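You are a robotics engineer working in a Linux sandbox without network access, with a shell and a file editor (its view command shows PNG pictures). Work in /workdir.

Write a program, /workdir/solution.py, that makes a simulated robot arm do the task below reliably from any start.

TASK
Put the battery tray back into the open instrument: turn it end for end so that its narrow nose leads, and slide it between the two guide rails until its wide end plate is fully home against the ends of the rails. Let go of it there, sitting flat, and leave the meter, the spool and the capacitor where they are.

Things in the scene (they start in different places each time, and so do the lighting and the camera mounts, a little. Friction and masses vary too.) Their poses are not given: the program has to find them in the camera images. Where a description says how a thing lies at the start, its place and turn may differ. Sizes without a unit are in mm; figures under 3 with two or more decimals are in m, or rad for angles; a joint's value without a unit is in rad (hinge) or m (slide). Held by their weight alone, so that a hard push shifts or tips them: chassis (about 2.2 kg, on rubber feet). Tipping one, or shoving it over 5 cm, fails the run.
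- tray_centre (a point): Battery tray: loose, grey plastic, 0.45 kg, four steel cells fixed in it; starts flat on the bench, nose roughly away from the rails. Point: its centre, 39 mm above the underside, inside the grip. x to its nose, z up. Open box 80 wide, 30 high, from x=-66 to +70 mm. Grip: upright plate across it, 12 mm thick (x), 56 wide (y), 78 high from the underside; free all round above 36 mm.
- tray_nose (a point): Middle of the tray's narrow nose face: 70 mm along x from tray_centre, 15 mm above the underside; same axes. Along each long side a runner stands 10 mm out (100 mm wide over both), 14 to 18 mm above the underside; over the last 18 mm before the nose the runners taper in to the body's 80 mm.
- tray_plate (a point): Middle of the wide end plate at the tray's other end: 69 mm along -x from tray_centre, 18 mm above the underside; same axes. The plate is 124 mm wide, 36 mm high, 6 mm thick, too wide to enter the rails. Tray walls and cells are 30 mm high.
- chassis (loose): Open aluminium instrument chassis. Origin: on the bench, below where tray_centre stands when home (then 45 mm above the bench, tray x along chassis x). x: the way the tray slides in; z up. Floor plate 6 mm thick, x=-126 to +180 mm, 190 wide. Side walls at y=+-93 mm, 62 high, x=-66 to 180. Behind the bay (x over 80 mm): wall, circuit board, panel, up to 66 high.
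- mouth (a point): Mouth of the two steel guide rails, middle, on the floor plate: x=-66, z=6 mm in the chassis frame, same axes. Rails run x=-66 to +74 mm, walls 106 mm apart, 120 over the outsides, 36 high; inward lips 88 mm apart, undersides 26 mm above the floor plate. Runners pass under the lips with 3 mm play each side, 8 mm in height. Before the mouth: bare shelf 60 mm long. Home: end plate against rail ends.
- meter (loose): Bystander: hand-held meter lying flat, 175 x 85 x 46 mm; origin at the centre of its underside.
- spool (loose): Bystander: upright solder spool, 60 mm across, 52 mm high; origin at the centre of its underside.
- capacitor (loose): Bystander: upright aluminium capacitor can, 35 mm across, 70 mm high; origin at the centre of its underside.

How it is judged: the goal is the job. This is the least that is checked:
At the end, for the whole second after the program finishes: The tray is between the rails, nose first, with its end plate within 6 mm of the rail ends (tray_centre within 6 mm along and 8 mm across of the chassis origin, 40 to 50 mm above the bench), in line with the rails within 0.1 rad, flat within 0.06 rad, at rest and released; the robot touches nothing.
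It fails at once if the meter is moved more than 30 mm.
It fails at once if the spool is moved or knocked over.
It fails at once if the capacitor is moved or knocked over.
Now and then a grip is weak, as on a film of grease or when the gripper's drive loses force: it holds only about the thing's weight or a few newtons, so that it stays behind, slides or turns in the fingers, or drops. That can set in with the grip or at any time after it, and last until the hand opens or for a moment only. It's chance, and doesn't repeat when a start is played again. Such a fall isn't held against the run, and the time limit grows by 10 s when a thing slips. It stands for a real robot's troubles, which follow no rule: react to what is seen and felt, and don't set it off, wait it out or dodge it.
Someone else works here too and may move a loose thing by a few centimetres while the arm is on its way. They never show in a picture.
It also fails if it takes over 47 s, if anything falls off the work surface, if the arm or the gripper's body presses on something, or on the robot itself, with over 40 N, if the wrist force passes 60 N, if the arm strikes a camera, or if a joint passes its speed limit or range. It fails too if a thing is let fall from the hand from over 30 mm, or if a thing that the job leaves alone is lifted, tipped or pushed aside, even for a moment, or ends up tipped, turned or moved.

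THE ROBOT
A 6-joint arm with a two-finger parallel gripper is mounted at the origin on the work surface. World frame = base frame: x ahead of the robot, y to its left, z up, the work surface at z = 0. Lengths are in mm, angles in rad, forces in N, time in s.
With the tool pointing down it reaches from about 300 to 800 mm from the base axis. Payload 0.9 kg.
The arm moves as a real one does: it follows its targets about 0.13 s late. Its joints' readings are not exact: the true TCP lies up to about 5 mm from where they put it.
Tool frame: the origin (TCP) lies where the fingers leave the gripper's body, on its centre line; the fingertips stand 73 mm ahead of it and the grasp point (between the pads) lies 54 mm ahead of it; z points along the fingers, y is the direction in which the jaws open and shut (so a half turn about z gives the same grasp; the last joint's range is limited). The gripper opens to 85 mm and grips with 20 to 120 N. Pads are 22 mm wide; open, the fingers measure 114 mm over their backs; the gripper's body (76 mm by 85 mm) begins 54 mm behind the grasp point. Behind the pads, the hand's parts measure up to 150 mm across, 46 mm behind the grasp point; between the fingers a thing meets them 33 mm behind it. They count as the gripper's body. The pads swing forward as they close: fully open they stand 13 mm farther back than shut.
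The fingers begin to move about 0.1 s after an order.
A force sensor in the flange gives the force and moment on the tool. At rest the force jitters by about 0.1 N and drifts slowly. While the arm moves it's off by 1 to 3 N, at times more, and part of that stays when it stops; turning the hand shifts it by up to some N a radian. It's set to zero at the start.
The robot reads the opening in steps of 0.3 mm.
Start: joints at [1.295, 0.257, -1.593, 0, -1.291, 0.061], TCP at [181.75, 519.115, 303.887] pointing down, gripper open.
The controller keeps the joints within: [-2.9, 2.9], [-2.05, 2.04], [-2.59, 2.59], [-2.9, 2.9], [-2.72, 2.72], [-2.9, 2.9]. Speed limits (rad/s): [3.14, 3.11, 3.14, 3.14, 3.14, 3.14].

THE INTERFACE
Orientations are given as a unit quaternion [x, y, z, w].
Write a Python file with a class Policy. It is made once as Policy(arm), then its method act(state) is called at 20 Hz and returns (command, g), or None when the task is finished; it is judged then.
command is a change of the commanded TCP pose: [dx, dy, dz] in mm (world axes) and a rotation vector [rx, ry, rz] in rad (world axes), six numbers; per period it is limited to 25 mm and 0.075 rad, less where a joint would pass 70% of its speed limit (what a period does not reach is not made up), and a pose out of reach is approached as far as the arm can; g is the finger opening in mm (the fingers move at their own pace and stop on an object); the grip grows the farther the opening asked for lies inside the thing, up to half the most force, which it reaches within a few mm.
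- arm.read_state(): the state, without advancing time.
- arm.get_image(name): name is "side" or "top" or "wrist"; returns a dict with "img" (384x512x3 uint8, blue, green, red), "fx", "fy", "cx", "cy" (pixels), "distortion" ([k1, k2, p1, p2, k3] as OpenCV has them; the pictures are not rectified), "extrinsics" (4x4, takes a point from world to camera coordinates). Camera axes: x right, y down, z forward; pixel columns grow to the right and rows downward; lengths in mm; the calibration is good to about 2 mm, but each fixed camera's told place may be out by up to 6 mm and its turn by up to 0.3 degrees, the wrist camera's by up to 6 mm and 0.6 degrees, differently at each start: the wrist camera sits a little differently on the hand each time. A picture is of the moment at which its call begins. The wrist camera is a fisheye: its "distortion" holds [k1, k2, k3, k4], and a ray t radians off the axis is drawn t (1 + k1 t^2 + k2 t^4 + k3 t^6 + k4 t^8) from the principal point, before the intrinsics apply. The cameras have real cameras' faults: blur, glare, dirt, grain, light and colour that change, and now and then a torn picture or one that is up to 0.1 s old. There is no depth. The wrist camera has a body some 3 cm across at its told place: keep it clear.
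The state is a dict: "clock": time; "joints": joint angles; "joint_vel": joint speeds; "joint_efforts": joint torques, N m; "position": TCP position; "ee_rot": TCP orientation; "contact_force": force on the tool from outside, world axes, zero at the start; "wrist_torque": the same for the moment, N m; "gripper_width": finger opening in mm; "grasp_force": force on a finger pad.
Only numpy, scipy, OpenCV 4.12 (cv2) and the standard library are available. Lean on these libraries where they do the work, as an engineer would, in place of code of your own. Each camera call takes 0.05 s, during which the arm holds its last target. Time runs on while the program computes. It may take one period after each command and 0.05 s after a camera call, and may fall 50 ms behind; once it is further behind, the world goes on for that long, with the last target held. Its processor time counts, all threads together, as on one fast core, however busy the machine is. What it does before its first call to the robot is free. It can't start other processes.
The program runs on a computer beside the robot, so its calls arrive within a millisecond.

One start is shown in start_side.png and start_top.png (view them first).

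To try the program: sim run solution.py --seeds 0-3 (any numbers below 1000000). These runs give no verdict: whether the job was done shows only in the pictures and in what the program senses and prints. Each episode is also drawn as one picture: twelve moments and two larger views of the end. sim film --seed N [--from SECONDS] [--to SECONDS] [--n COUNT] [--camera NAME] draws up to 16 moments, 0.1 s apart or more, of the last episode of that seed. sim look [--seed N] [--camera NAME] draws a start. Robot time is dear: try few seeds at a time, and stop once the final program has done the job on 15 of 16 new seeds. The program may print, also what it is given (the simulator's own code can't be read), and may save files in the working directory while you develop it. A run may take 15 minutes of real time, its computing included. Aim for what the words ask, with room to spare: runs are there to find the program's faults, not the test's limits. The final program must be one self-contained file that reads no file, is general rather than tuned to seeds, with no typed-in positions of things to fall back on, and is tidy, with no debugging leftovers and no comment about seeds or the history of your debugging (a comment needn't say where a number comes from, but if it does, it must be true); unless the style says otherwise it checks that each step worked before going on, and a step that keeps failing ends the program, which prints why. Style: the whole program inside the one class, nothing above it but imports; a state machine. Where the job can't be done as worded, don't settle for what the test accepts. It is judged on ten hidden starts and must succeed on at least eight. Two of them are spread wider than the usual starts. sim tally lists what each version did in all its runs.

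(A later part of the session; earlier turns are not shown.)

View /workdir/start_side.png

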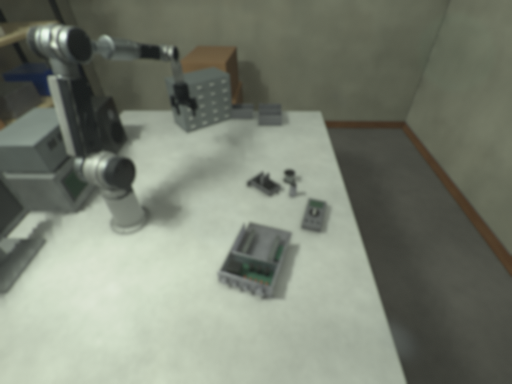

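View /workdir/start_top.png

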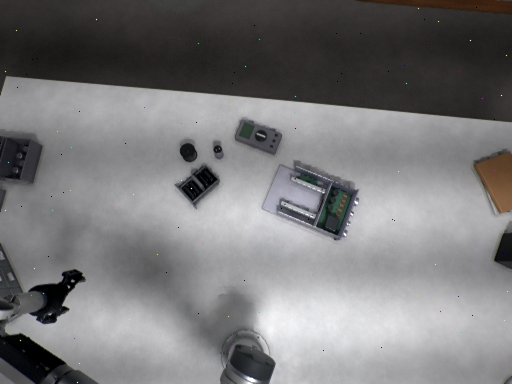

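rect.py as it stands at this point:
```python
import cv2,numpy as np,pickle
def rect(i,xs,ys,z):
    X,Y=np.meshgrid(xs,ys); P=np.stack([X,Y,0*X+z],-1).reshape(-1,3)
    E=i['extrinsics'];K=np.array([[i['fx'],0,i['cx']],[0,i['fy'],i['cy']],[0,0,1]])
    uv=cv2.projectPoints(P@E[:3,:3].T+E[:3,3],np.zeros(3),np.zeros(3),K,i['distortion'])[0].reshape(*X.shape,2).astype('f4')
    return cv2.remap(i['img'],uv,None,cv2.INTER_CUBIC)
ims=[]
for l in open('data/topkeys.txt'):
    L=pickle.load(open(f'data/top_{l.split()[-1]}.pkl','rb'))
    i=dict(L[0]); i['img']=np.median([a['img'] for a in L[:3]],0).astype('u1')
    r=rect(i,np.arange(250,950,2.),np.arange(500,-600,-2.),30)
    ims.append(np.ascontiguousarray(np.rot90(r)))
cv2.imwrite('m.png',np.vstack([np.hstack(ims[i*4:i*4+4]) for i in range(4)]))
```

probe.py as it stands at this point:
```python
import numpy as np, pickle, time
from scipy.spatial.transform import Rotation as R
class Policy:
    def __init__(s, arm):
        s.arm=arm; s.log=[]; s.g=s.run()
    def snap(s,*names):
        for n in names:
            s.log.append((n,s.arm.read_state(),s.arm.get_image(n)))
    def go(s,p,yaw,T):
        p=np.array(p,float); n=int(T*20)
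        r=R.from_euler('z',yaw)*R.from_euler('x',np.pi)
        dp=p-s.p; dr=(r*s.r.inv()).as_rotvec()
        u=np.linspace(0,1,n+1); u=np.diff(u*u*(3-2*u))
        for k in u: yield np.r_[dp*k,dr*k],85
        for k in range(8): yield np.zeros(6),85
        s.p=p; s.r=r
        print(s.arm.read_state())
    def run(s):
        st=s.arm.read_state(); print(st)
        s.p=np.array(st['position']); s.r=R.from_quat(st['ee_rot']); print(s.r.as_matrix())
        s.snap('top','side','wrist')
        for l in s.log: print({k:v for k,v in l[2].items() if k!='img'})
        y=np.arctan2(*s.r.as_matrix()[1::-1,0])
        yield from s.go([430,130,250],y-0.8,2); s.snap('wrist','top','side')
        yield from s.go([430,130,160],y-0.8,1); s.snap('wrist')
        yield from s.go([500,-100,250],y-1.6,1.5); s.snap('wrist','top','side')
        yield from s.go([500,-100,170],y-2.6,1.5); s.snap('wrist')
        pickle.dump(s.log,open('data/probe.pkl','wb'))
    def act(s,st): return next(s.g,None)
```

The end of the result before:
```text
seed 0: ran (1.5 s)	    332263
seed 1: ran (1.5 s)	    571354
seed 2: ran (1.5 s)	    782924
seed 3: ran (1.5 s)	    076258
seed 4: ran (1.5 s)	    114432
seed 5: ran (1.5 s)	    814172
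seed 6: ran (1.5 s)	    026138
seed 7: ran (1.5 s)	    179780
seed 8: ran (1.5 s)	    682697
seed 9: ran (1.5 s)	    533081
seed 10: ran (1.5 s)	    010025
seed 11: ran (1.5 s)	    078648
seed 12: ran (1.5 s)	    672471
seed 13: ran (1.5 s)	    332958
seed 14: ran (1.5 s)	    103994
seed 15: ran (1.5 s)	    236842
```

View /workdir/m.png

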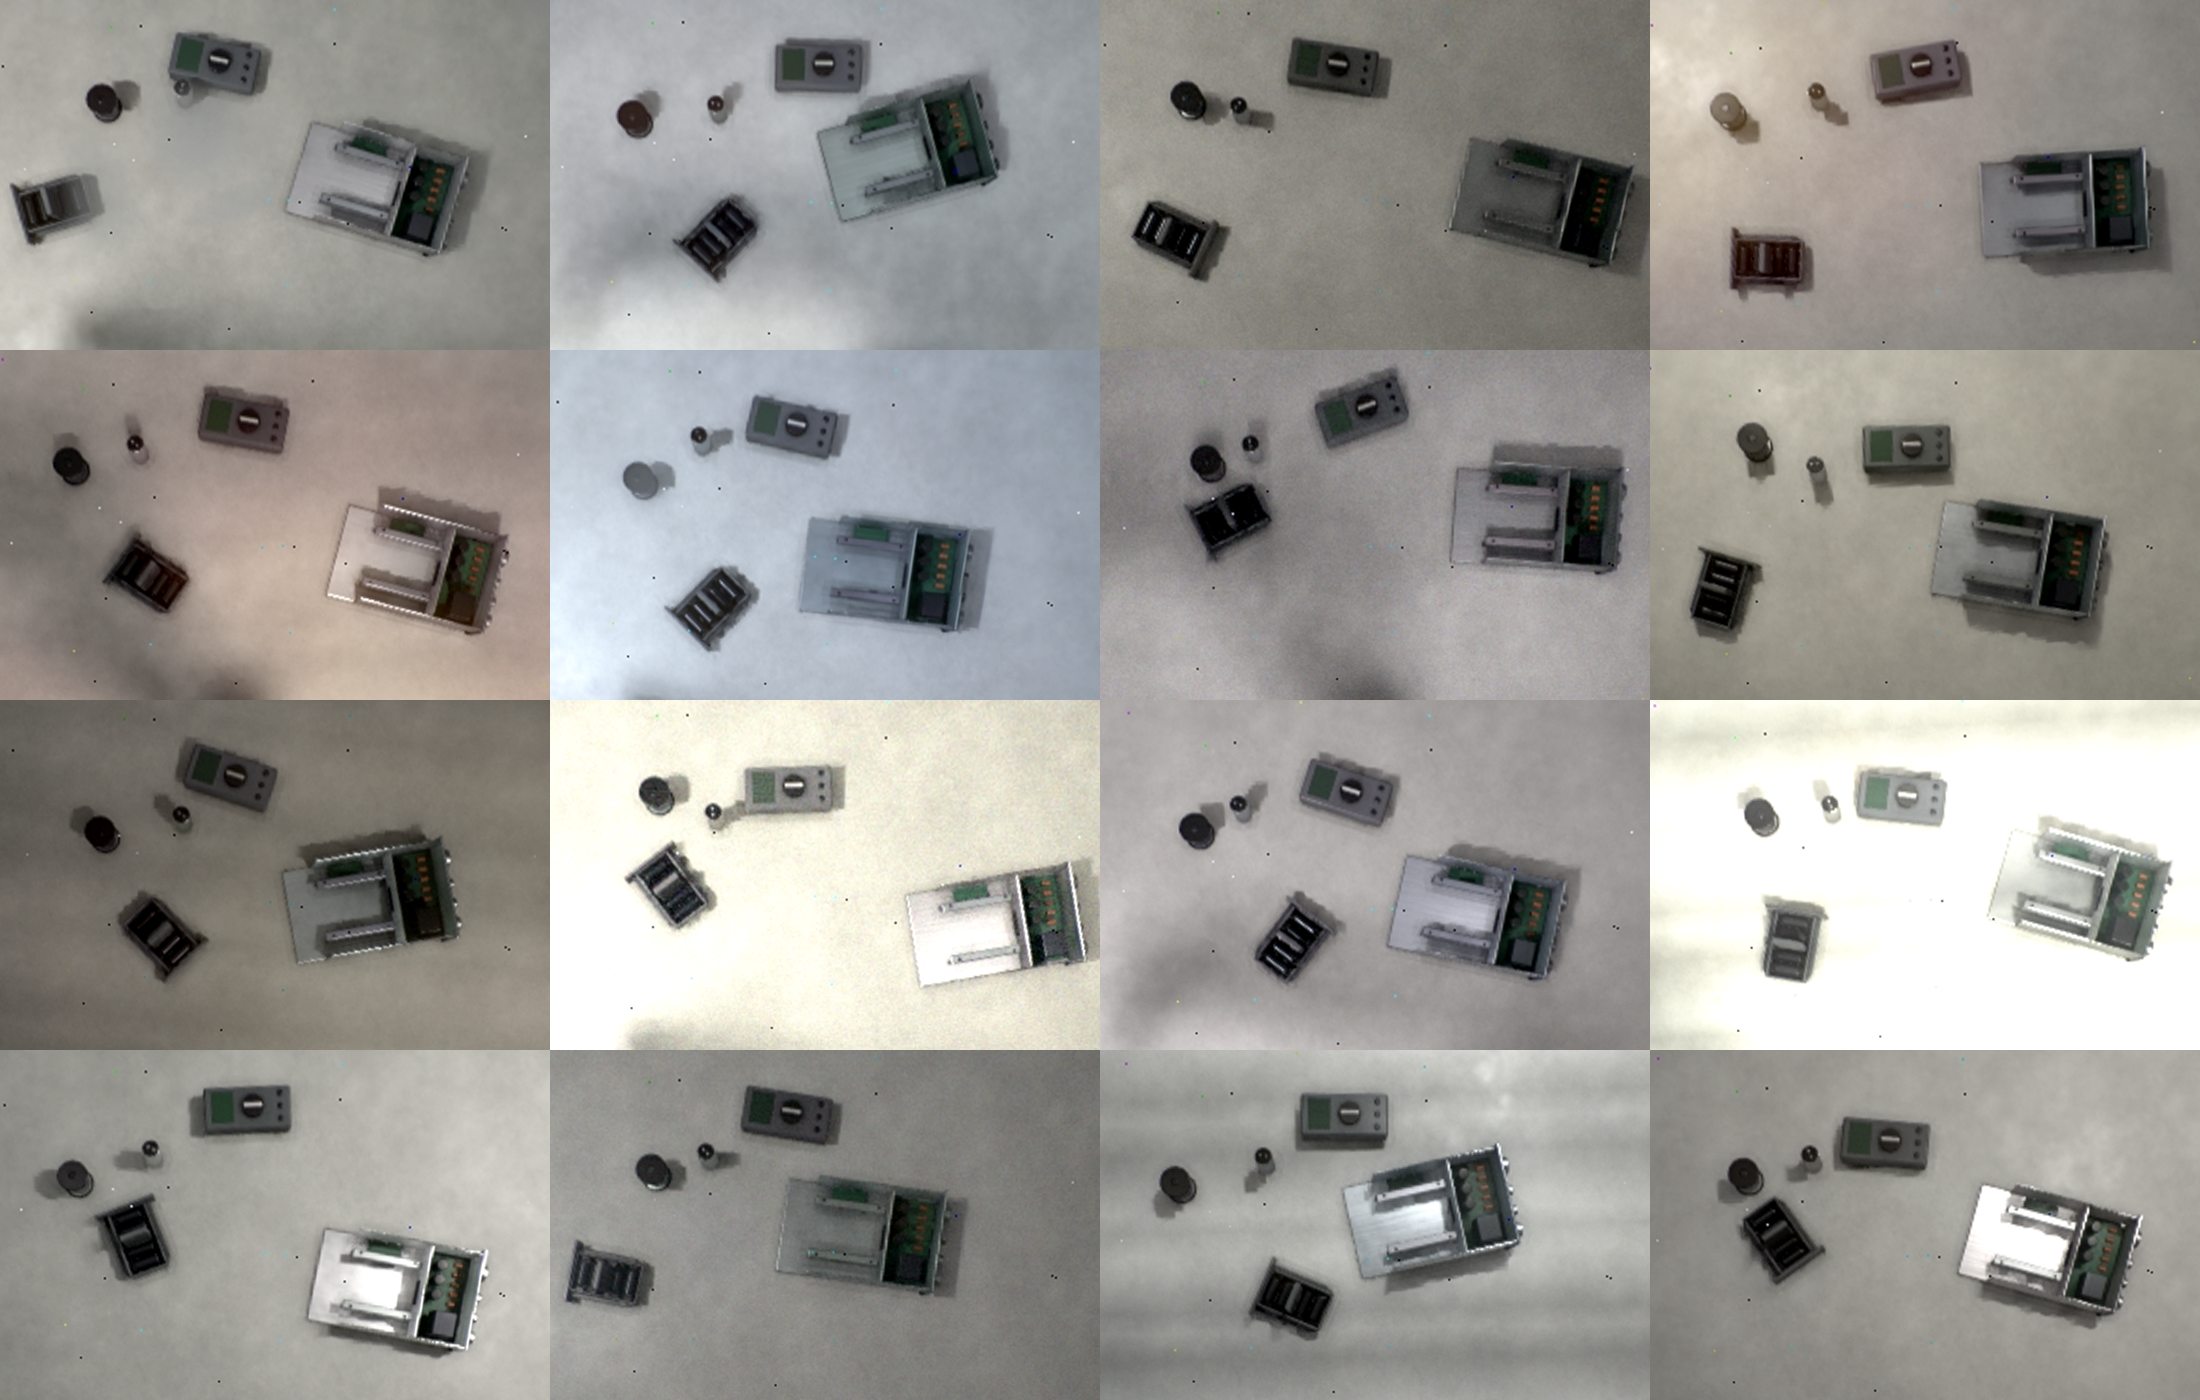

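```bash
cd /workdir; cat > vis.py <<'E'
import itertools

import cv2
import numpy as np
from scipy.spatial.transform import Rotation


class Vision:
    # Solids as boxes (x0, x1, y0, y1, z0, z1); each is also mirrored in y.
    TRAY_BOXES = [(-72, -66, -62, 62, 0, 36), (-66, 70, 36, 40, 0, 30), (66, 70, -40, 40, 0, 30),
                  (-66, 70, -40, 40, 0, 16), (-66, 52, 40, 50, 14, 18), (-6, 6, -28, 28, 0, 78)]
    TRAY_LINES = [[(-66, 0, 36), (-66, 62, 36), (-72, 62, 36), (-72, 0, 36)],
                  [(-66, 62, 36), (-66, 62, 0), (-66, 40, 0), (70, 40, 0), (70, 0, 0)],
                  [(-72, 62, 36), (-72, 62, 0), (-72, 0, 0)],
                  [(-66, 40, 30), (70, 40, 30), (70, 0, 30)],
                  [(-66, 36, 30), (66, 36, 30), (66, 0, 30)],
                  [(-66, 50, 18), (52, 50, 18), (70, 40, 18)],
                  [(6, 0, 77), (6, 26, 77)], [(-6, 0, 77), (-6, 26, 77)], [(-4, 28, 77), (4, 28, 77)]]
    CHASSIS_BOXES = [(-126, 180, -95, 95, 0, 6), (-66, 180, 91, 95, 6, 62), (-66, 74, 53, 60, 6, 36),
                     (-66, 74, 44, 60, 32, 36), (80, 84, -91, 91, 6, 62), (176, 180, -95, 95, 6, 66)]
    CHASSIS_LINES = [[(-126, 0, 6), (-126, 95, 6), (-66, 95, 6), (-66, 95, 62), (180, 95, 62)],
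                     [(-66, 91, 6), (-66, 91, 62), (176, 91, 62)],
                     [(-66, 95, 0), (180, 95, 0)],
                     [(74, 44, 36), (-66, 44, 36), (-66, 60, 36), (74, 60, 36)],
                     [(-66, 60, 36), (-66, 60, 6), (74, 60, 6)], [(-66, 53, 32), (-66, 53, 6), (74, 53, 6)],
                     [(80, 0, 62), (80, 91, 62)], [(84, 0, 62), (84, 91, 62)],
                     [(176, 0, 66), (176, 95, 66)], [(180, 0, 66), (180, 95, 66)]]

    def __init__(self):
        self.tray_model = self.make_model(self.TRAY_BOXES, self.TRAY_LINES, 3.0, 30.0)
        self.chassis_model = self.make_model(self.CHASSIS_BOXES, self.CHASSIS_LINES, 4.0, 30.0)

    @staticmethod
    def make_model(boxes, lines, spacing, level):
        points, tangents = [], []
        for line, side in itertools.product(lines, (1, -1)):
            line = np.array(line, float) * (1, side, 1)
            for a, b in zip(line[:-1], line[1:]):
                length = np.linalg.norm(b - a)
                n = max(1, round(length / spacing))
                points.append(a + np.outer((np.arange(n) + 0.5) / n, b - a))
                tangents.append(np.tile((b - a) / length, (n, 1)))
        solids = sorted(set(boxes) | {(a, b, -d, -c, e, f) for a, b, c, d, e, f in boxes})
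        return dict(points=np.vstack(points), tangents=np.vstack(tangents), level=level,
                    boxes=np.array(solids, float).reshape(-1, 3, 2))

    @staticmethod
    def pose(position, yaw=0.0):
        T = np.eye(4)
        T[:3, :3] = Rotation.from_rotvec((0, 0, yaw)).as_matrix()
        T[:len(position), 3] = position
        return T

    @staticmethod
    def yaw(T):
        return np.arctan2(T[1, 0], T[0, 0])

    @staticmethod
    def apply(T, points):
        return points @ T[:3, :3].T + T[:3, 3]

    def project(self, view, points):
        q = self.apply(view["P"], points)
        return q[:, :2] / np.maximum(q[:, 2:], 1.0)

    def make_view(self, name, shots):
        shot = shots[-1]
        grey = np.median([s["img"].astype(np.float32) @ np.float32([0.25, 0.5, 0.25]) for s in shots], axis=0)
        smooth = cv2.medianBlur(grey, 3)
        ring = np.ones((3, 3), np.uint8)
        ring[1, 1] = 0
        speck = (grey > cv2.dilate(grey, ring) + 12) | (grey < cv2.erode(grey, ring) - 12)
        grey = np.sqrt(np.where(speck, smooth, grey) + 4)
        K = np.array([[shot["fx"], 0, shot["cx"]], [0, shot["fy"], shot["cy"]], [0, 0, 1]])
        lens, size = (cv2.fisheye, (720, 520)) if name == "wrist" else (cv2, (512, 384))
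        ideal = np.array([[K[0, 0], 0, size[0] / 2], [0, K[0, 0], size[1] / 2], [0, 0, 1]])
        maps = lens.initUndistortRectifyMap(K, np.asarray(shot["distortion"]), np.eye(3), ideal, size, cv2.CV_32FC1)
        grey = cv2.remap(grey, *maps, cv2.INTER_LINEAR, borderMode=cv2.BORDER_REPLICATE)
        valid = ((maps[0] > 3) & (maps[0] < 508) & (maps[1] > 3) & (maps[1] < 380)).astype(np.uint8)
        E = np.asarray(shot["extrinsics"])
        return dict(grey=grey, valid=valid, P=ideal @ E[:3], eye=-E[:3, :3].T @ E[:3, 3])

    def mask_out(self, view, T, boxes, margin):
        view = dict(view, valid=view["valid"].copy())
        for box in np.reshape(boxes, (-1, 3, 2)) + (-margin, margin):
            corners = self.project(view, self.apply(T, np.array(list(itertools.product(*box)))))
            cv2.fillConvexPoly(view["valid"], cv2.convexHull(corners.round().astype(np.int32)), 0)
        return view

    def mask_hand(self, view, tool, width):
        h = width / 2
        return self.mask_out(view, tool, [(-11, 11, h, h + 10, 20, 70), (-11, 11, -h - 10, -h, 20, 70),
              (-14, 14, h, h + 22, 10, 42), (-14, 14, -h - 22, -h, 10, 42), (-20, 20, -75, 75, -30, 20)], 6)

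    def visible_edges(self, model, T, eye):
        points = model["points"]
        ray = self.apply(np.linalg.inv(T), eye) - points + 1e-6
        boxes = model["boxes"] + (0.4, -0.4)
        a = (boxes[:, None, :, 0] - points) / ray
        b = (boxes[:, None, :, 1] - points) / ray
        enter, leave = np.minimum(a, b).max(2), np.maximum(a, b).min(2)
        seen = ~((enter < leave) & (leave > 0)).any(0)
        return points[seen], model["tangents"][seen]

    def edge_field(self, view, corner, size, cell, level):
        grid = np.array([[cell, 0, corner[0]], [0, cell, corner[1]], [0, 0, level], [0, 0, 1]])
        H = view["P"] @ grid
        flags = cv2.WARP_INVERSE_MAP | cv2.INTER_LINEAR
        grey = cv2.warpPerspective(cv2.GaussianBlur(view["grey"], (0, 0), 0.7), H, size, flags=flags, borderMode=cv2.BORDER_REPLICATE)
        valid = cv2.warpPerspective(view["valid"], H, size, flags=cv2.WARP_INVERSE_MAP)
        g = cv2.Scharr(grey, -1, 1, 0) + 1j * cv2.Scharr(grey, -1, 0, 1)
        power = np.abs(g) ** 2
        noise = 9 * np.median(power[valid > 0]) + 0.5 if valid.any() else 1.0
        return (valid * g * g / (power + noise)).astype(np.complex64)

    def search(self, view, model, centre, reach, yaws, cell, count):
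        """Best poses on a grid round centre."""
        level, eye = model["level"], view["eye"]
        centre = np.asarray(centre, float)
        templates = []
        for yaw in yaws:
            T = self.pose(centre, yaw)
            points, tangents = self.visible_edges(model, T, eye)
            ends = self.apply(T, np.vstack([points, points + tangents]))
            flat = eye + (ends - eye) * (eye[2] - level - centre[2]) / (eye[2] - ends[:, 2:])
            a, b = np.split((flat[:, :2] - centre[:2]) / cell, 2)
            along = (b - a) @ (1, 1j)
            templates.append((a.round().astype(int), -along * along / (np.abs(along) + 1e-9)))
        span = max(np.abs(cells).max() for cells, _ in templates)
        steps = np.ceil(np.broadcast_to(reach, 2) / cell).astype(int)
        field = self.edge_field(view, centre[:2] - (steps + span) * cell, tuple(2 * (steps + span) + 1), cell, level + centre[2])
        field = cv2.GaussianBlur(np.dstack([field.real, field.imag]), (0, 0), 0.6)
        found = []
        for yaw, (cells, weight) in zip(yaws, templates):
            template = np.zeros((2 * span + 1, 2 * span + 1), np.complex64)
            np.add.at(template, tuple((cells + span).T[::-1]), weight / np.abs(weight).sum())
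            scores = cv2.matchTemplate(field, np.dstack([template.real, template.imag]), cv2.TM_CCORR)
            _, best, _, at = cv2.minMaxLoc(scores)
            found.append((best, self.pose(centre + np.append((at - steps) * cell, 0), yaw)))
        picked = []
        for score, T in sorted(found, key=lambda f: -f[0]):
            if len(picked) < count and all(np.abs(self.apply(T, model["points"]) - self.apply(U, model["points"])).max() > 6 * cell for _, U in picked):
                picked.append((score, T))
        return picked

    def refine(self, view, model, start, slack, radii=(6, 4, 3, 2, 2, 1.5)):
        """Gauss-Newton; slack = prior sigma (z mm, tilt rad)."""
        if "gradient" not in view:
            grey = cv2.GaussianBlur(view["grey"], (0, 0), 0.8)
            view["gradient"] = np.dstack([cv2.Scharr(grey, -1, 1, 0), cv2.Scharr(grey, -1, 0, 1)])
            view["noise"] = 2.5 * np.median(np.linalg.norm(view["gradient"][::4, ::4], axis=2)[view["valid"][::4, ::4] > 0]) + 0.3
        T, moved = start.copy(), np.zeros(6)
        prior = 1 / np.array([30, 30, slack[0], slack[1], slack[1], 0.3]) ** 2
        points, tangents = self.visible_edges(model, T, view["eye"])
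        uv = self.project(view, self.apply(T, points)).astype(np.float32)
        seen = cv2.remap(view["valid"], uv[None], None, cv2.INTER_NEAREST)[0] > 0
        points, tangents = points[seen], tangents[seen]
        if len(points) < 30:
            return 0.0, T
        motions = np.concatenate([np.broadcast_to(np.eye(3)[:, None], (3,) + points.shape), np.cross(np.eye(3)[:, None], points)])
        for radius in radii:
            P = view["P"] @ T
            q = self.apply(P, points)
            uv = q[:, :2] / q[:, 2:]
            flow = np.concatenate([motions, tangents[None]]) @ P[:, :3].T
            flow = (flow[..., :2] - uv * flow[..., 2:]) / q[:, 2:]
            length = np.linalg.norm(flow[6], axis=1)
            normal = flow[6, :, ::-1] * (1, -1) / (length[:, None] + 1e-9)
            share = np.minimum(length / np.median(length), 1) ** 2
            J = (flow[:6] * normal).sum(2).T
            offsets = np.arange(-radius - 1, radius + 1.01, 0.5)
            g = cv2.remap(view["gradient"], (uv[:, None] + offsets[:, None] * normal[:, None]).astype(np.float32), None, cv2.INTER_LINEAR)
            across = np.abs((g * normal[:, None]).sum(2))
            strength = across ** 2 / ((g * g).sum(2) + view["noise"] ** 2)
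            peak = (across[:, 1:-1] >= across[:, :-2]) & (across[:, 1:-1] > across[:, 2:])
            merit = peak * strength[:, 1:-1] ** 2 * np.exp(-(offsets[1:-1] / radius) ** 2)
            rows, best = np.arange(len(points)), merit.argmax(1)
            lo, mid, hi = (across[rows, best + k] for k in range(3))
            error = offsets[best + 1] + 0.25 * np.clip((hi - lo) / np.maximum(2 * mid - lo - hi, 1e-6), -1, 1)
            weight = merit[rows, best] * share
            step = np.zeros(6)
            for _ in range(3):
                w = 0.25 * weight / (1 + ((error - J @ step) / (0.4 * radius)) ** 2)
                step = np.linalg.solve((J.T * w) @ J + np.diag(prior), (J.T * w) @ error - prior * moved)
            moved += step
            D = self.pose(step[:3])
            D[:3, :3] = Rotation.from_rotvec(step[3:]).as_matrix()
            T = T @ D
        self.dbg = (points, error, weight)
        return weight.sum() / share.sum(), T
E
cat > util.py <<'E'
import cv2,numpy as np,pickle,time
from scipy.spatial.transform import Rotation as R
np.set_printoptions(precision=3,suppress=True,linewidth=160)
cv2.setNumThreads(1)
def tool(s):
    T=np.eye(4);T[:3,:3]=R.from_quat(s['ee_rot']).as_matrix();T[:3,3]=s['position'];return T
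def desc(T): return np.r_[T[:3,3],R.from_matrix(T[:3,:3]).as_euler('xyz')]
def draw(V,view,items,k=2):
    g=view['grey']; g=np.clip((g-2)/(np.percentile(g,99.5)-2),0,1)*255
    im=cv2.cvtColor(g.astype('u1'),cv2.COLOR_GRAY2BGR); im[view['valid']==0,0]=120
    im=cv2.resize(im,None,fx=k,fy=k,interpolation=cv2.INTER_CUBIC)
    for (m,T),c in zip(items,[(0,0,255),(0,255,0),(255,255,0)]):
        p,_=V.visible_edges(m,T,view['eye'])
        for u in V.project(view,V.apply(T,p)): cv2.circle(im,tuple(((u+.5)*k-.5).round().astype(int)),1,c,-1)
    return im
def grid(ims,n):
    ims=ims+[0*ims[0]]*(-len(ims)%n)
    return np.vstack([np.hstack(ims[i:i+n]) for i in range(0,len(ims),n)])
E
cat > t1.py <<'E'
from util import *; from vis import Vision
V=Vision(); ims=[]
for l in open('data/topkeys.txt'):
    L=pickle.load(open(f'data/top_{l.split()[-1]}.pkl','rb'))
    t=time.process_time()
    v=V.make_view('top',L[:3])
    c=V.search(v,V.chassis_model,(550,0,0),(300,550),np.arange(0,6.28,.07),5.,3)
    t1=time.process_time()
    cs=[V.refine(v,V.chassis_model,T,(.1,.001),(3,2,1.5,1.5)) for _,T in c]
    C=max(cs,key=lambda f:f[0])[1]
    v2=V.mask_out(v,C,V.chassis_model['boxes'],5)
    tr=V.search(v2,V.tray_model,(550,0,0),(300,550),np.arange(0,6.28,.13),4.,4)
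    print(l.split()[1],'%.2f %.2f'%(t1-t,time.process_time()-t1),[round(s,2) for s,_ in c],[round(s,2) for s,_ in cs],desc(C)[[0,1,5]])
    print('    ',[(round(s,2),*desc(T)[[0,1,5]].round(1).tolist()) for s,T in tr])
    ims.append(draw(V,v,[(V.chassis_model,C),(V.tray_model,tr[0][1])],2)[200:560,260:860])
cv2.imwrite('m.png',grid(ims,4))
L=pickle.load(open('data/probe.pkl','rb'));ims=[]
for n,s,i in [l for l in L if l[0]=='wrist'][1:]:
    v=V.mask_hand(V.make_view(n,[i]),tool(s),85)
    m,c=(V.tray_model,(460,170,0)) if len(ims)<2 else (V.chassis_model,(620,-170,0))
    t=time.process_time()
    tr=V.search(v,m,c,60,np.arange(0,6.28,.07),2.5,4)
    t1=time.process_time()
    rs=[V.refine(v,m,T,(6,.015)) for _,T in tr]
    print(t1-t,time.process_time()-t1,[round(s,2) for s,_ in tr],[round(s,2) for s,_ in rs]);T=max(rs,key=lambda f:f[0])[1];print(desc(T))
    ims.append(draw(V,v,[(m,T)],1.6))
cv2.imwrite('m2.png',grid(ims,2))
E
OMP_NUM_THREADS=1 python3 t1.py
```

View /workdir/m.png

View /workdir/m2.png

```text
0: 2.30 1.57 [0.59, 0.46, 0.44] [np.float64(0.49), np.float64(0.44), np.float64(0.37)] [ 570.244 -217.771   -1.891]
     [(0.65, 542.0, 396.0, -1.3), (0.57, 550.0, 368.0, 1.8), (0.53, 838.0, 88.0, -1.7), (0.51, 822.0, 32.0, 1.3)]
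1: 2.29 1.62 [0.64, 0.48, 0.46] [np.float64(0.61), np.float64(0.52), np.float64(0.46)] [ 632.577 -179.266   -1.297]
     [(0.68, 478.0, 164.0, -0.7), (0.61, 478.0, 164.0, 2.3), (0.57, 822.0, -16.0, -1.6), (0.53, 478.0, 168.0, -1.0)]
2: 2.31 1.63 [0.64, 0.54, 0.44] [np.float64(0.68), np.float64(0.65), np.float64(0.41)] [ 556.442 -347.911   -1.814]
     [(0.71, 482.0, 360.0, 1.2), (0.71, 482.0, 364.0, -2.0), (0.6, 822.0, 56.0, -1.7), (0.53, 810.0, -8.0, 1.4)]
3: 3.48 2.37 [0.65, 0.48, 0.41] [np.float64(0.69), np.float64(0.38), np.float64(0.39)] [ 540.372 -293.488   -1.527]
     [(0.68, 434.0, 268.0, -1.6), (0.6, 806.0, -8.0, -1.3), (0.59, 434.0, 268.0, 1.6), (0.53, 810.0, -16.0, 1.7)]
4: 2.43 2.39 [0.64, 0.57, 0.4] [np.float64(0.63), np.float64(0.51), np.float64(0.34)] [ 518.364 -301.435   -1.816]
     [(0.67, 494.0, 204.0, -2.1), (0.63, 494.0, 200.0, 0.9), (0.55, 814.0, 32.0, -1.7), (0.55, 498.0, 200.0, 1.2)]
5: 2.74 1.89 [0.68, 0.47, 0.44] [np.float64(0.53), np.float64(0.43), np.float64(0.35)] [ 505.825 -131.107   -1.723]
     [(0.67, 438.0, 184.0, -0.8), (0.61, 442.0, 180.0, 2.3), (0.52, 802.0, 36.0, -1.9), (0.49, 790.0, -20.0, 1.4)]
6: 3.27 2.13 [0.6, 0.54, 0.43] [np.float64(0.54), np.float64(0.43), np.float64(0.4)] [ 613.671 -343.253   -1.618]
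     [(0.71, 618.0, 244.0, -1.1), (0.63, 618.0, 240.0, 2.1), (0.53, 826.0, 0.0, -1.3), (0.46, 822.0, 0.0, 1.8)]
7: 3.23 2.73 [0.68, 0.51, 0.43] [np.float64(0.69), np.float64(0.45), np.float64(0.38)] [ 540.378 -201.902   -1.739]
     [(0.7, 470.0, 364.0, 2.9), (0.64, 470.0, 364.0, -0.3), (0.61, 754.0, 8.0, -1.5), (0.53, 754.0, -44.0, 1.6)]
8: 2.72 1.59 [0.65, 0.57, 0.49] [np.float64(0.62), np.float64(0.41), np.float64(0.37)] [ 536.583 -208.808   -1.383]
     [(0.72, 478.0, 176.0, 0.8), (0.6, 478.0, 176.0, -2.4), (0.52, 806.0, 72.0, -1.9), (0.49, 478.0, 172.0, 1.0)]
9: 2.41 2.08 [0.62, 0.53, 0.44] [np.float64(0.62), np.float64(0.55), np.float64(0.3)] [ 490.514 -357.819   -1.39 ]
     [(0.65, 570.0, 260.0, -2.5), (0.61, 566.0, 256.0, 0.6), (0.56, 774.0, -20.0, 1.6), (0.51, 770.0, 52.0, -1.7)]
10: 2.62 1.84 [0.61, 0.42, 0.42] [np.float64(0.5), np.float64(0.38), np.float64(0.36)] [ 520.043 -220.861   -1.771]
     [(0.68, 458.0, 124.0, -0.7), (0.65, 458.0, 124.0, 2.5), (0.54, 454.0, 120.0, -0.4), (0.52, 778.0, 24.0, -1.9)]
11: 2.72 2.20 [0.68, 0.54, 0.45] [np.float64(0.62), np.float64(0.38), np.float64(0.43)] [ 570.193 -325.757   -1.836]
     [(0.69, 454.0, 220.0, -0.2), (0.68, 458.0, 220.0, 3.0), (0.54, 762.0, 24.0, -1.6), (0.49, 458.0, 220.0, -0.4)]
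12: 2.33 1.76 [0.72, 0.55, 0.53] [np.float64(0.67), np.float64(0.43), np.float64(0.42)] [ 480.908 -259.424   -1.775]
     [(0.72, 570.0, 228.0, -2.8), (0.67, 566.0, 224.0, 0.4), (0.55, 566.0, 228.0, 0.1), (0.55, 830.0, 28.0, -1.6)]
13: 3.37 1.99 [0.63, 0.44, 0.4] [np.float64(0.45), np.float64(0.38), np.float64(0.36)] [571.882 -91.107  -1.716]
     [(0.61, 490.0, 392.0, -1.7), (0.57, 490.0, 368.0, 1.4), (0.51, 822.0, 48.0, -1.6), (0.48, 814.0, -12.0, 1.6)]
14: 2.77 2.47 [0.7, 0.56, 0.45] [np.float64(0.68), np.float64(0.42), np.float64(0.35)] [ 615.435 -130.137   -1.353]
     [(0.69, 454.0, 112.0, -2.0), (0.65, 454.0, 112.0, 1.2), (0.61, 818.0, 36.0, -1.6), (0.5, 818.0, 36.0, 1.6)]
15: 2.54 1.96 [0.7, 0.59, 0.5] [np.float64(0.72), np.float64(0.6), np.float64(0.45)] [ 563.604 -266.151   -1.837]
     [(0.69, 574.0, 240.0, 0.6), (0.66, 582.0, 244.0, -2.5), (0.62, 766.0, 56.0, -1.7), (0.52, 766.0, 52.0, 1.6)]
1.2706002289999958 0.061404437000007306 [0.7, 0.62, 0.53, 0.51] [np.float64(0.8), np.float64(0.66), np.float64(0.34), np.float64(0.38)]
[475.547 154.256  -1.419   0.002   0.008  -0.756]
1.4654548089999935 0.04678555499999959 [0.59, 0.51, 0.44, 0.43] [np.float64(0.78), np.float64(0.57), np.float64(0.27), np.float64(0.28)]
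[475.967 153.746  -0.943   0.001   0.01   -0.756]
2.2729768800000016 0.044818448999990324 [0.23, 0.2, 0.18, 0.16] [np.float64(0.49), np.float64(0.3), np.float64(0.23), np.float64(0.27)]
[ 636.205 -184.484   -3.62    -0.012   -0.003   -1.312]
3.045265256999997 0.08144428700001072 [0.18, 0.17, 0.16, 0.15] [np.float64(0.28), np.float64(0.41), np.float64(0.26), np.float64(0.23)]
[ 636.497 -188.453   -0.563    0.012    0.003   -1.306]
```

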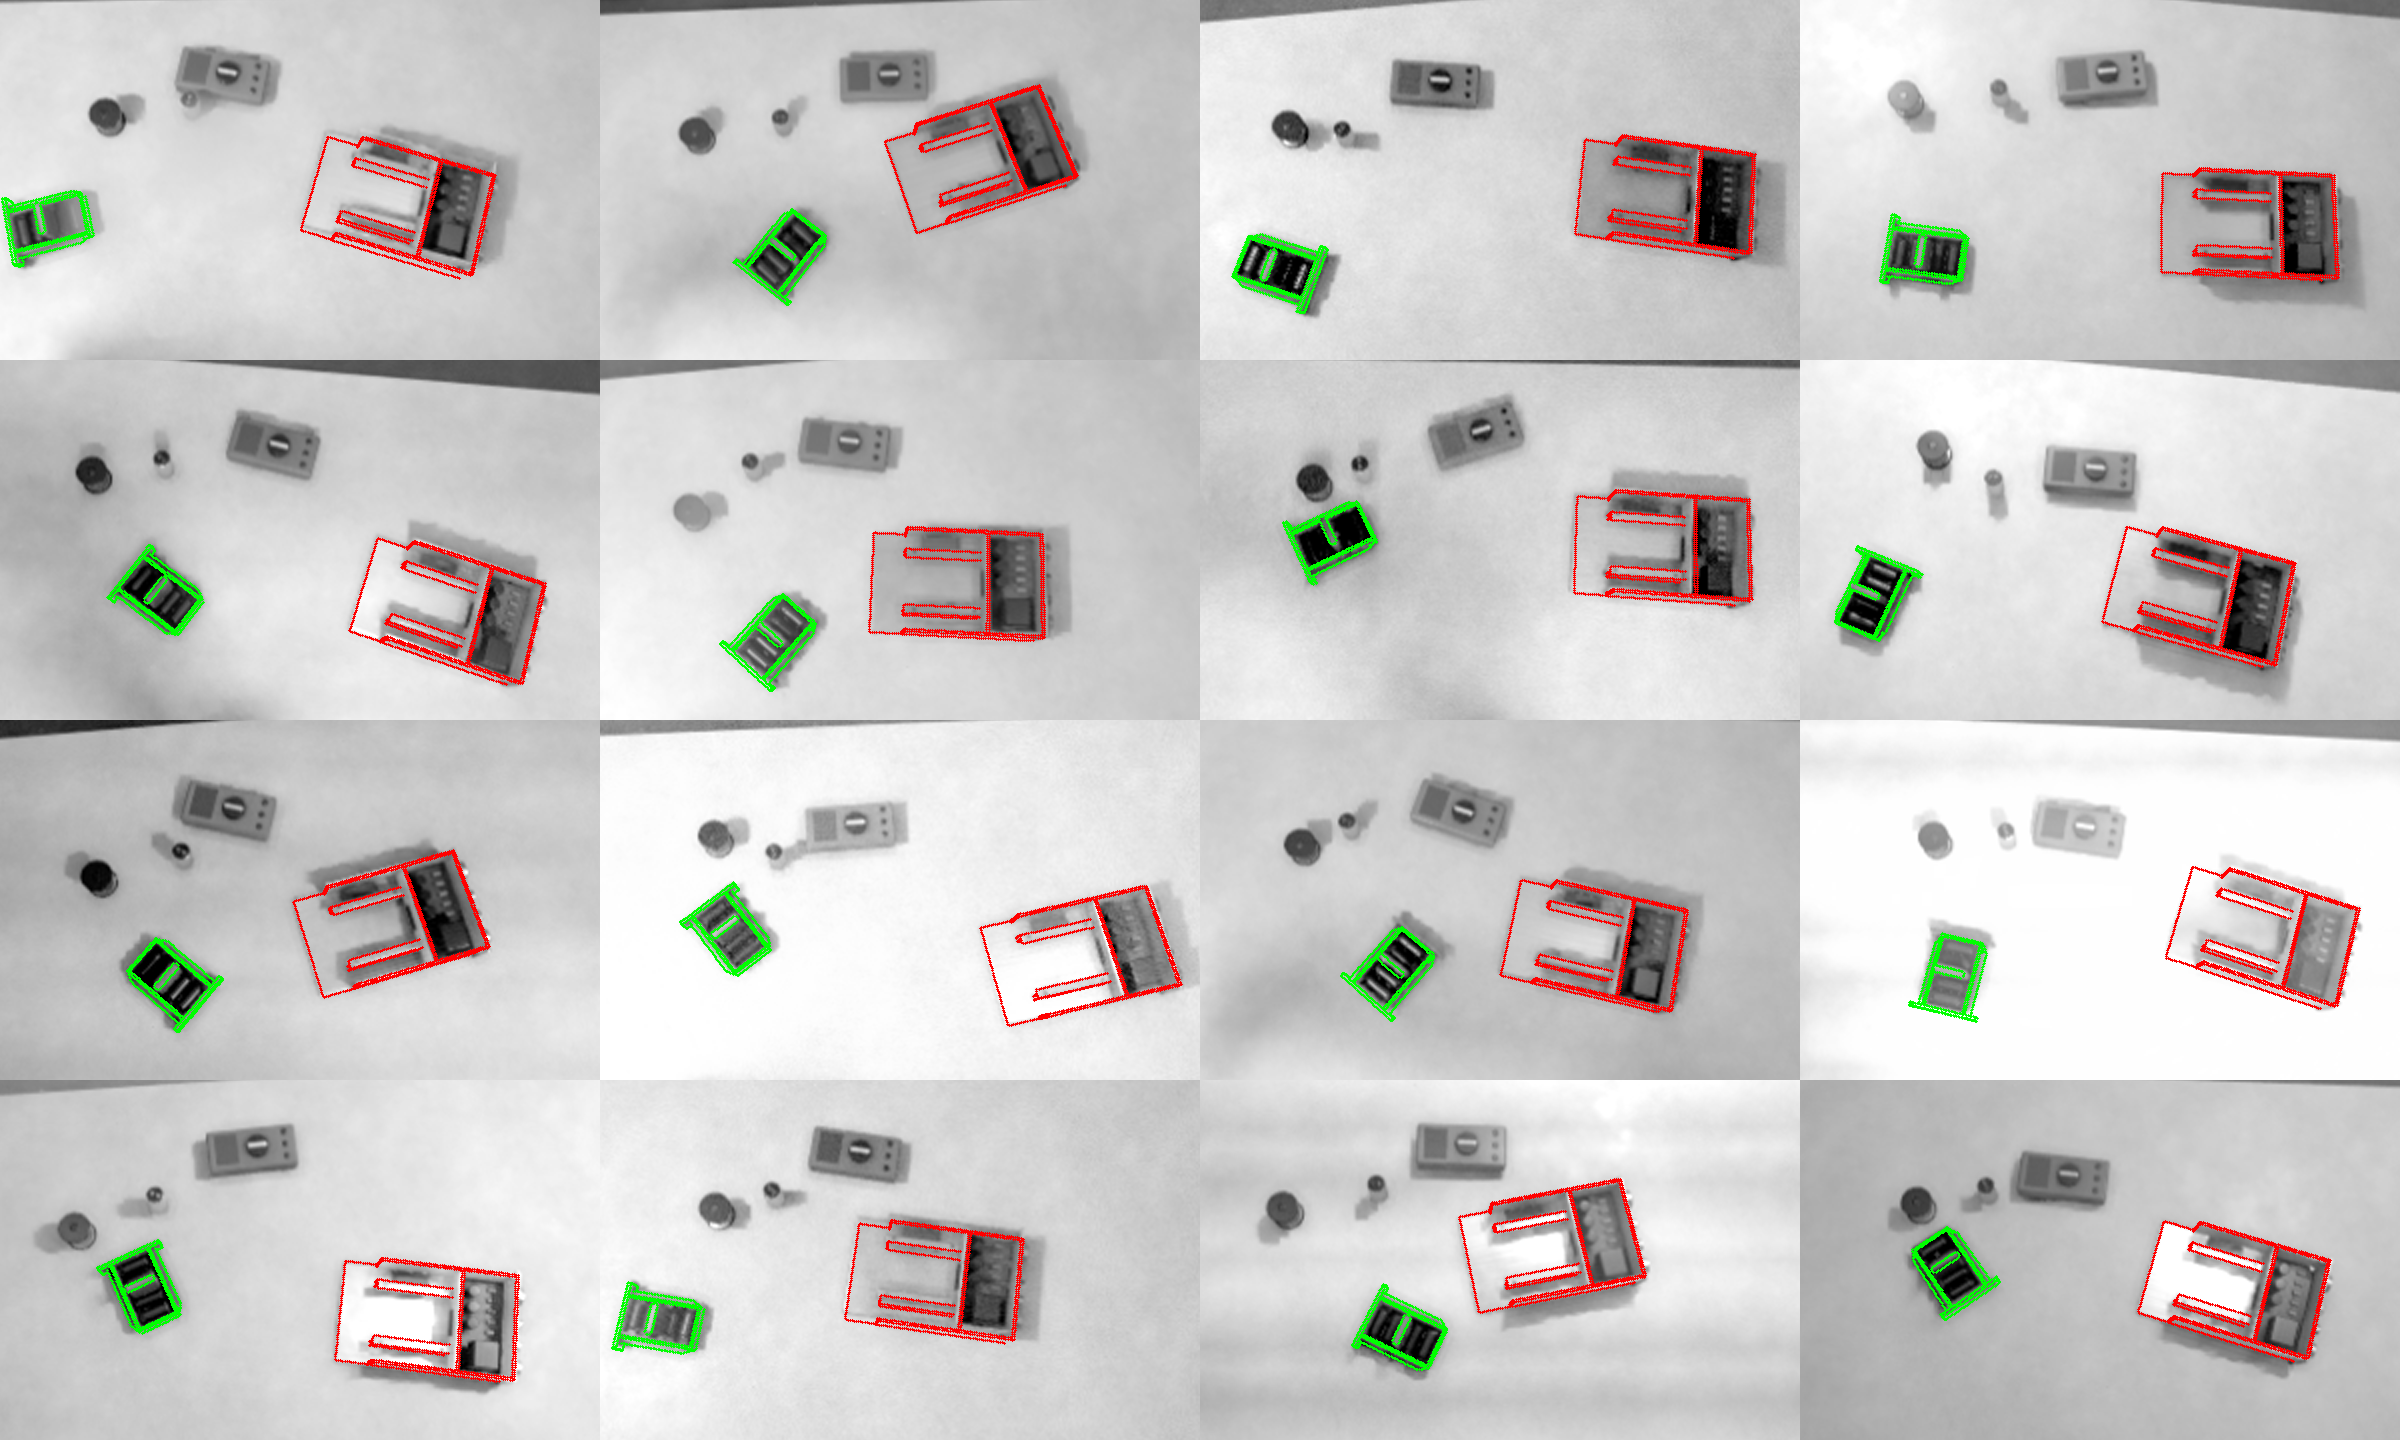

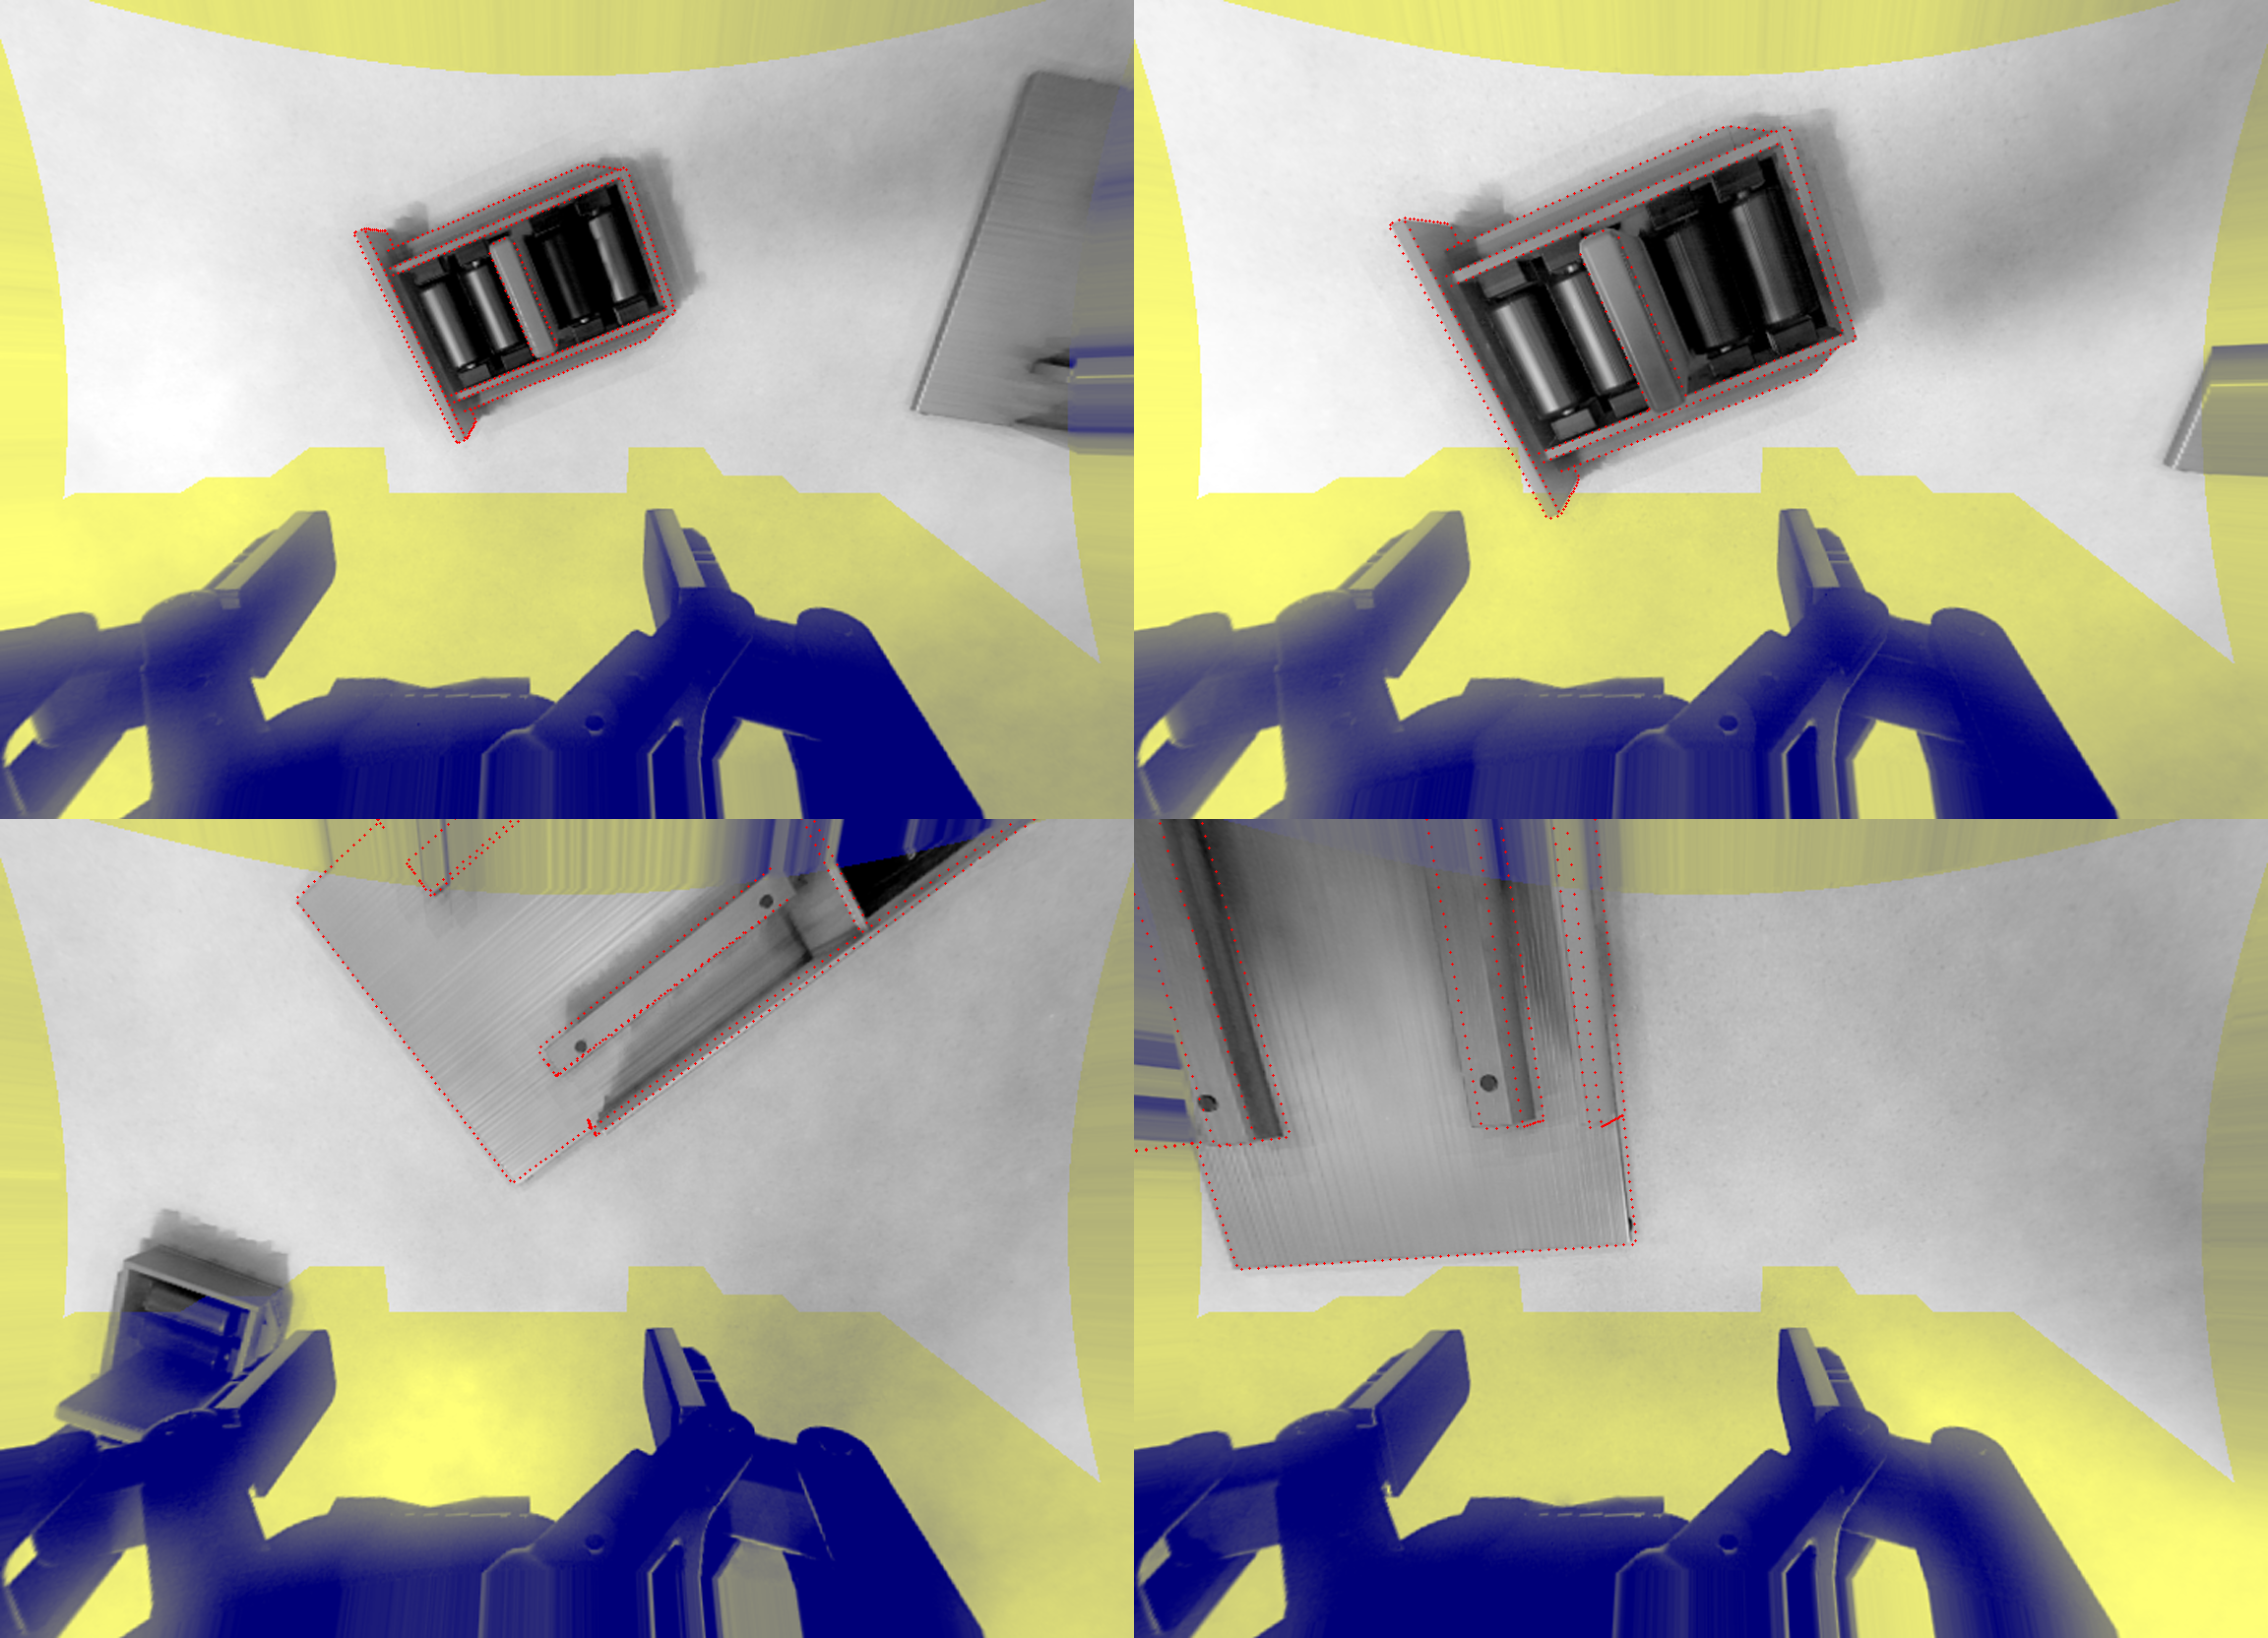

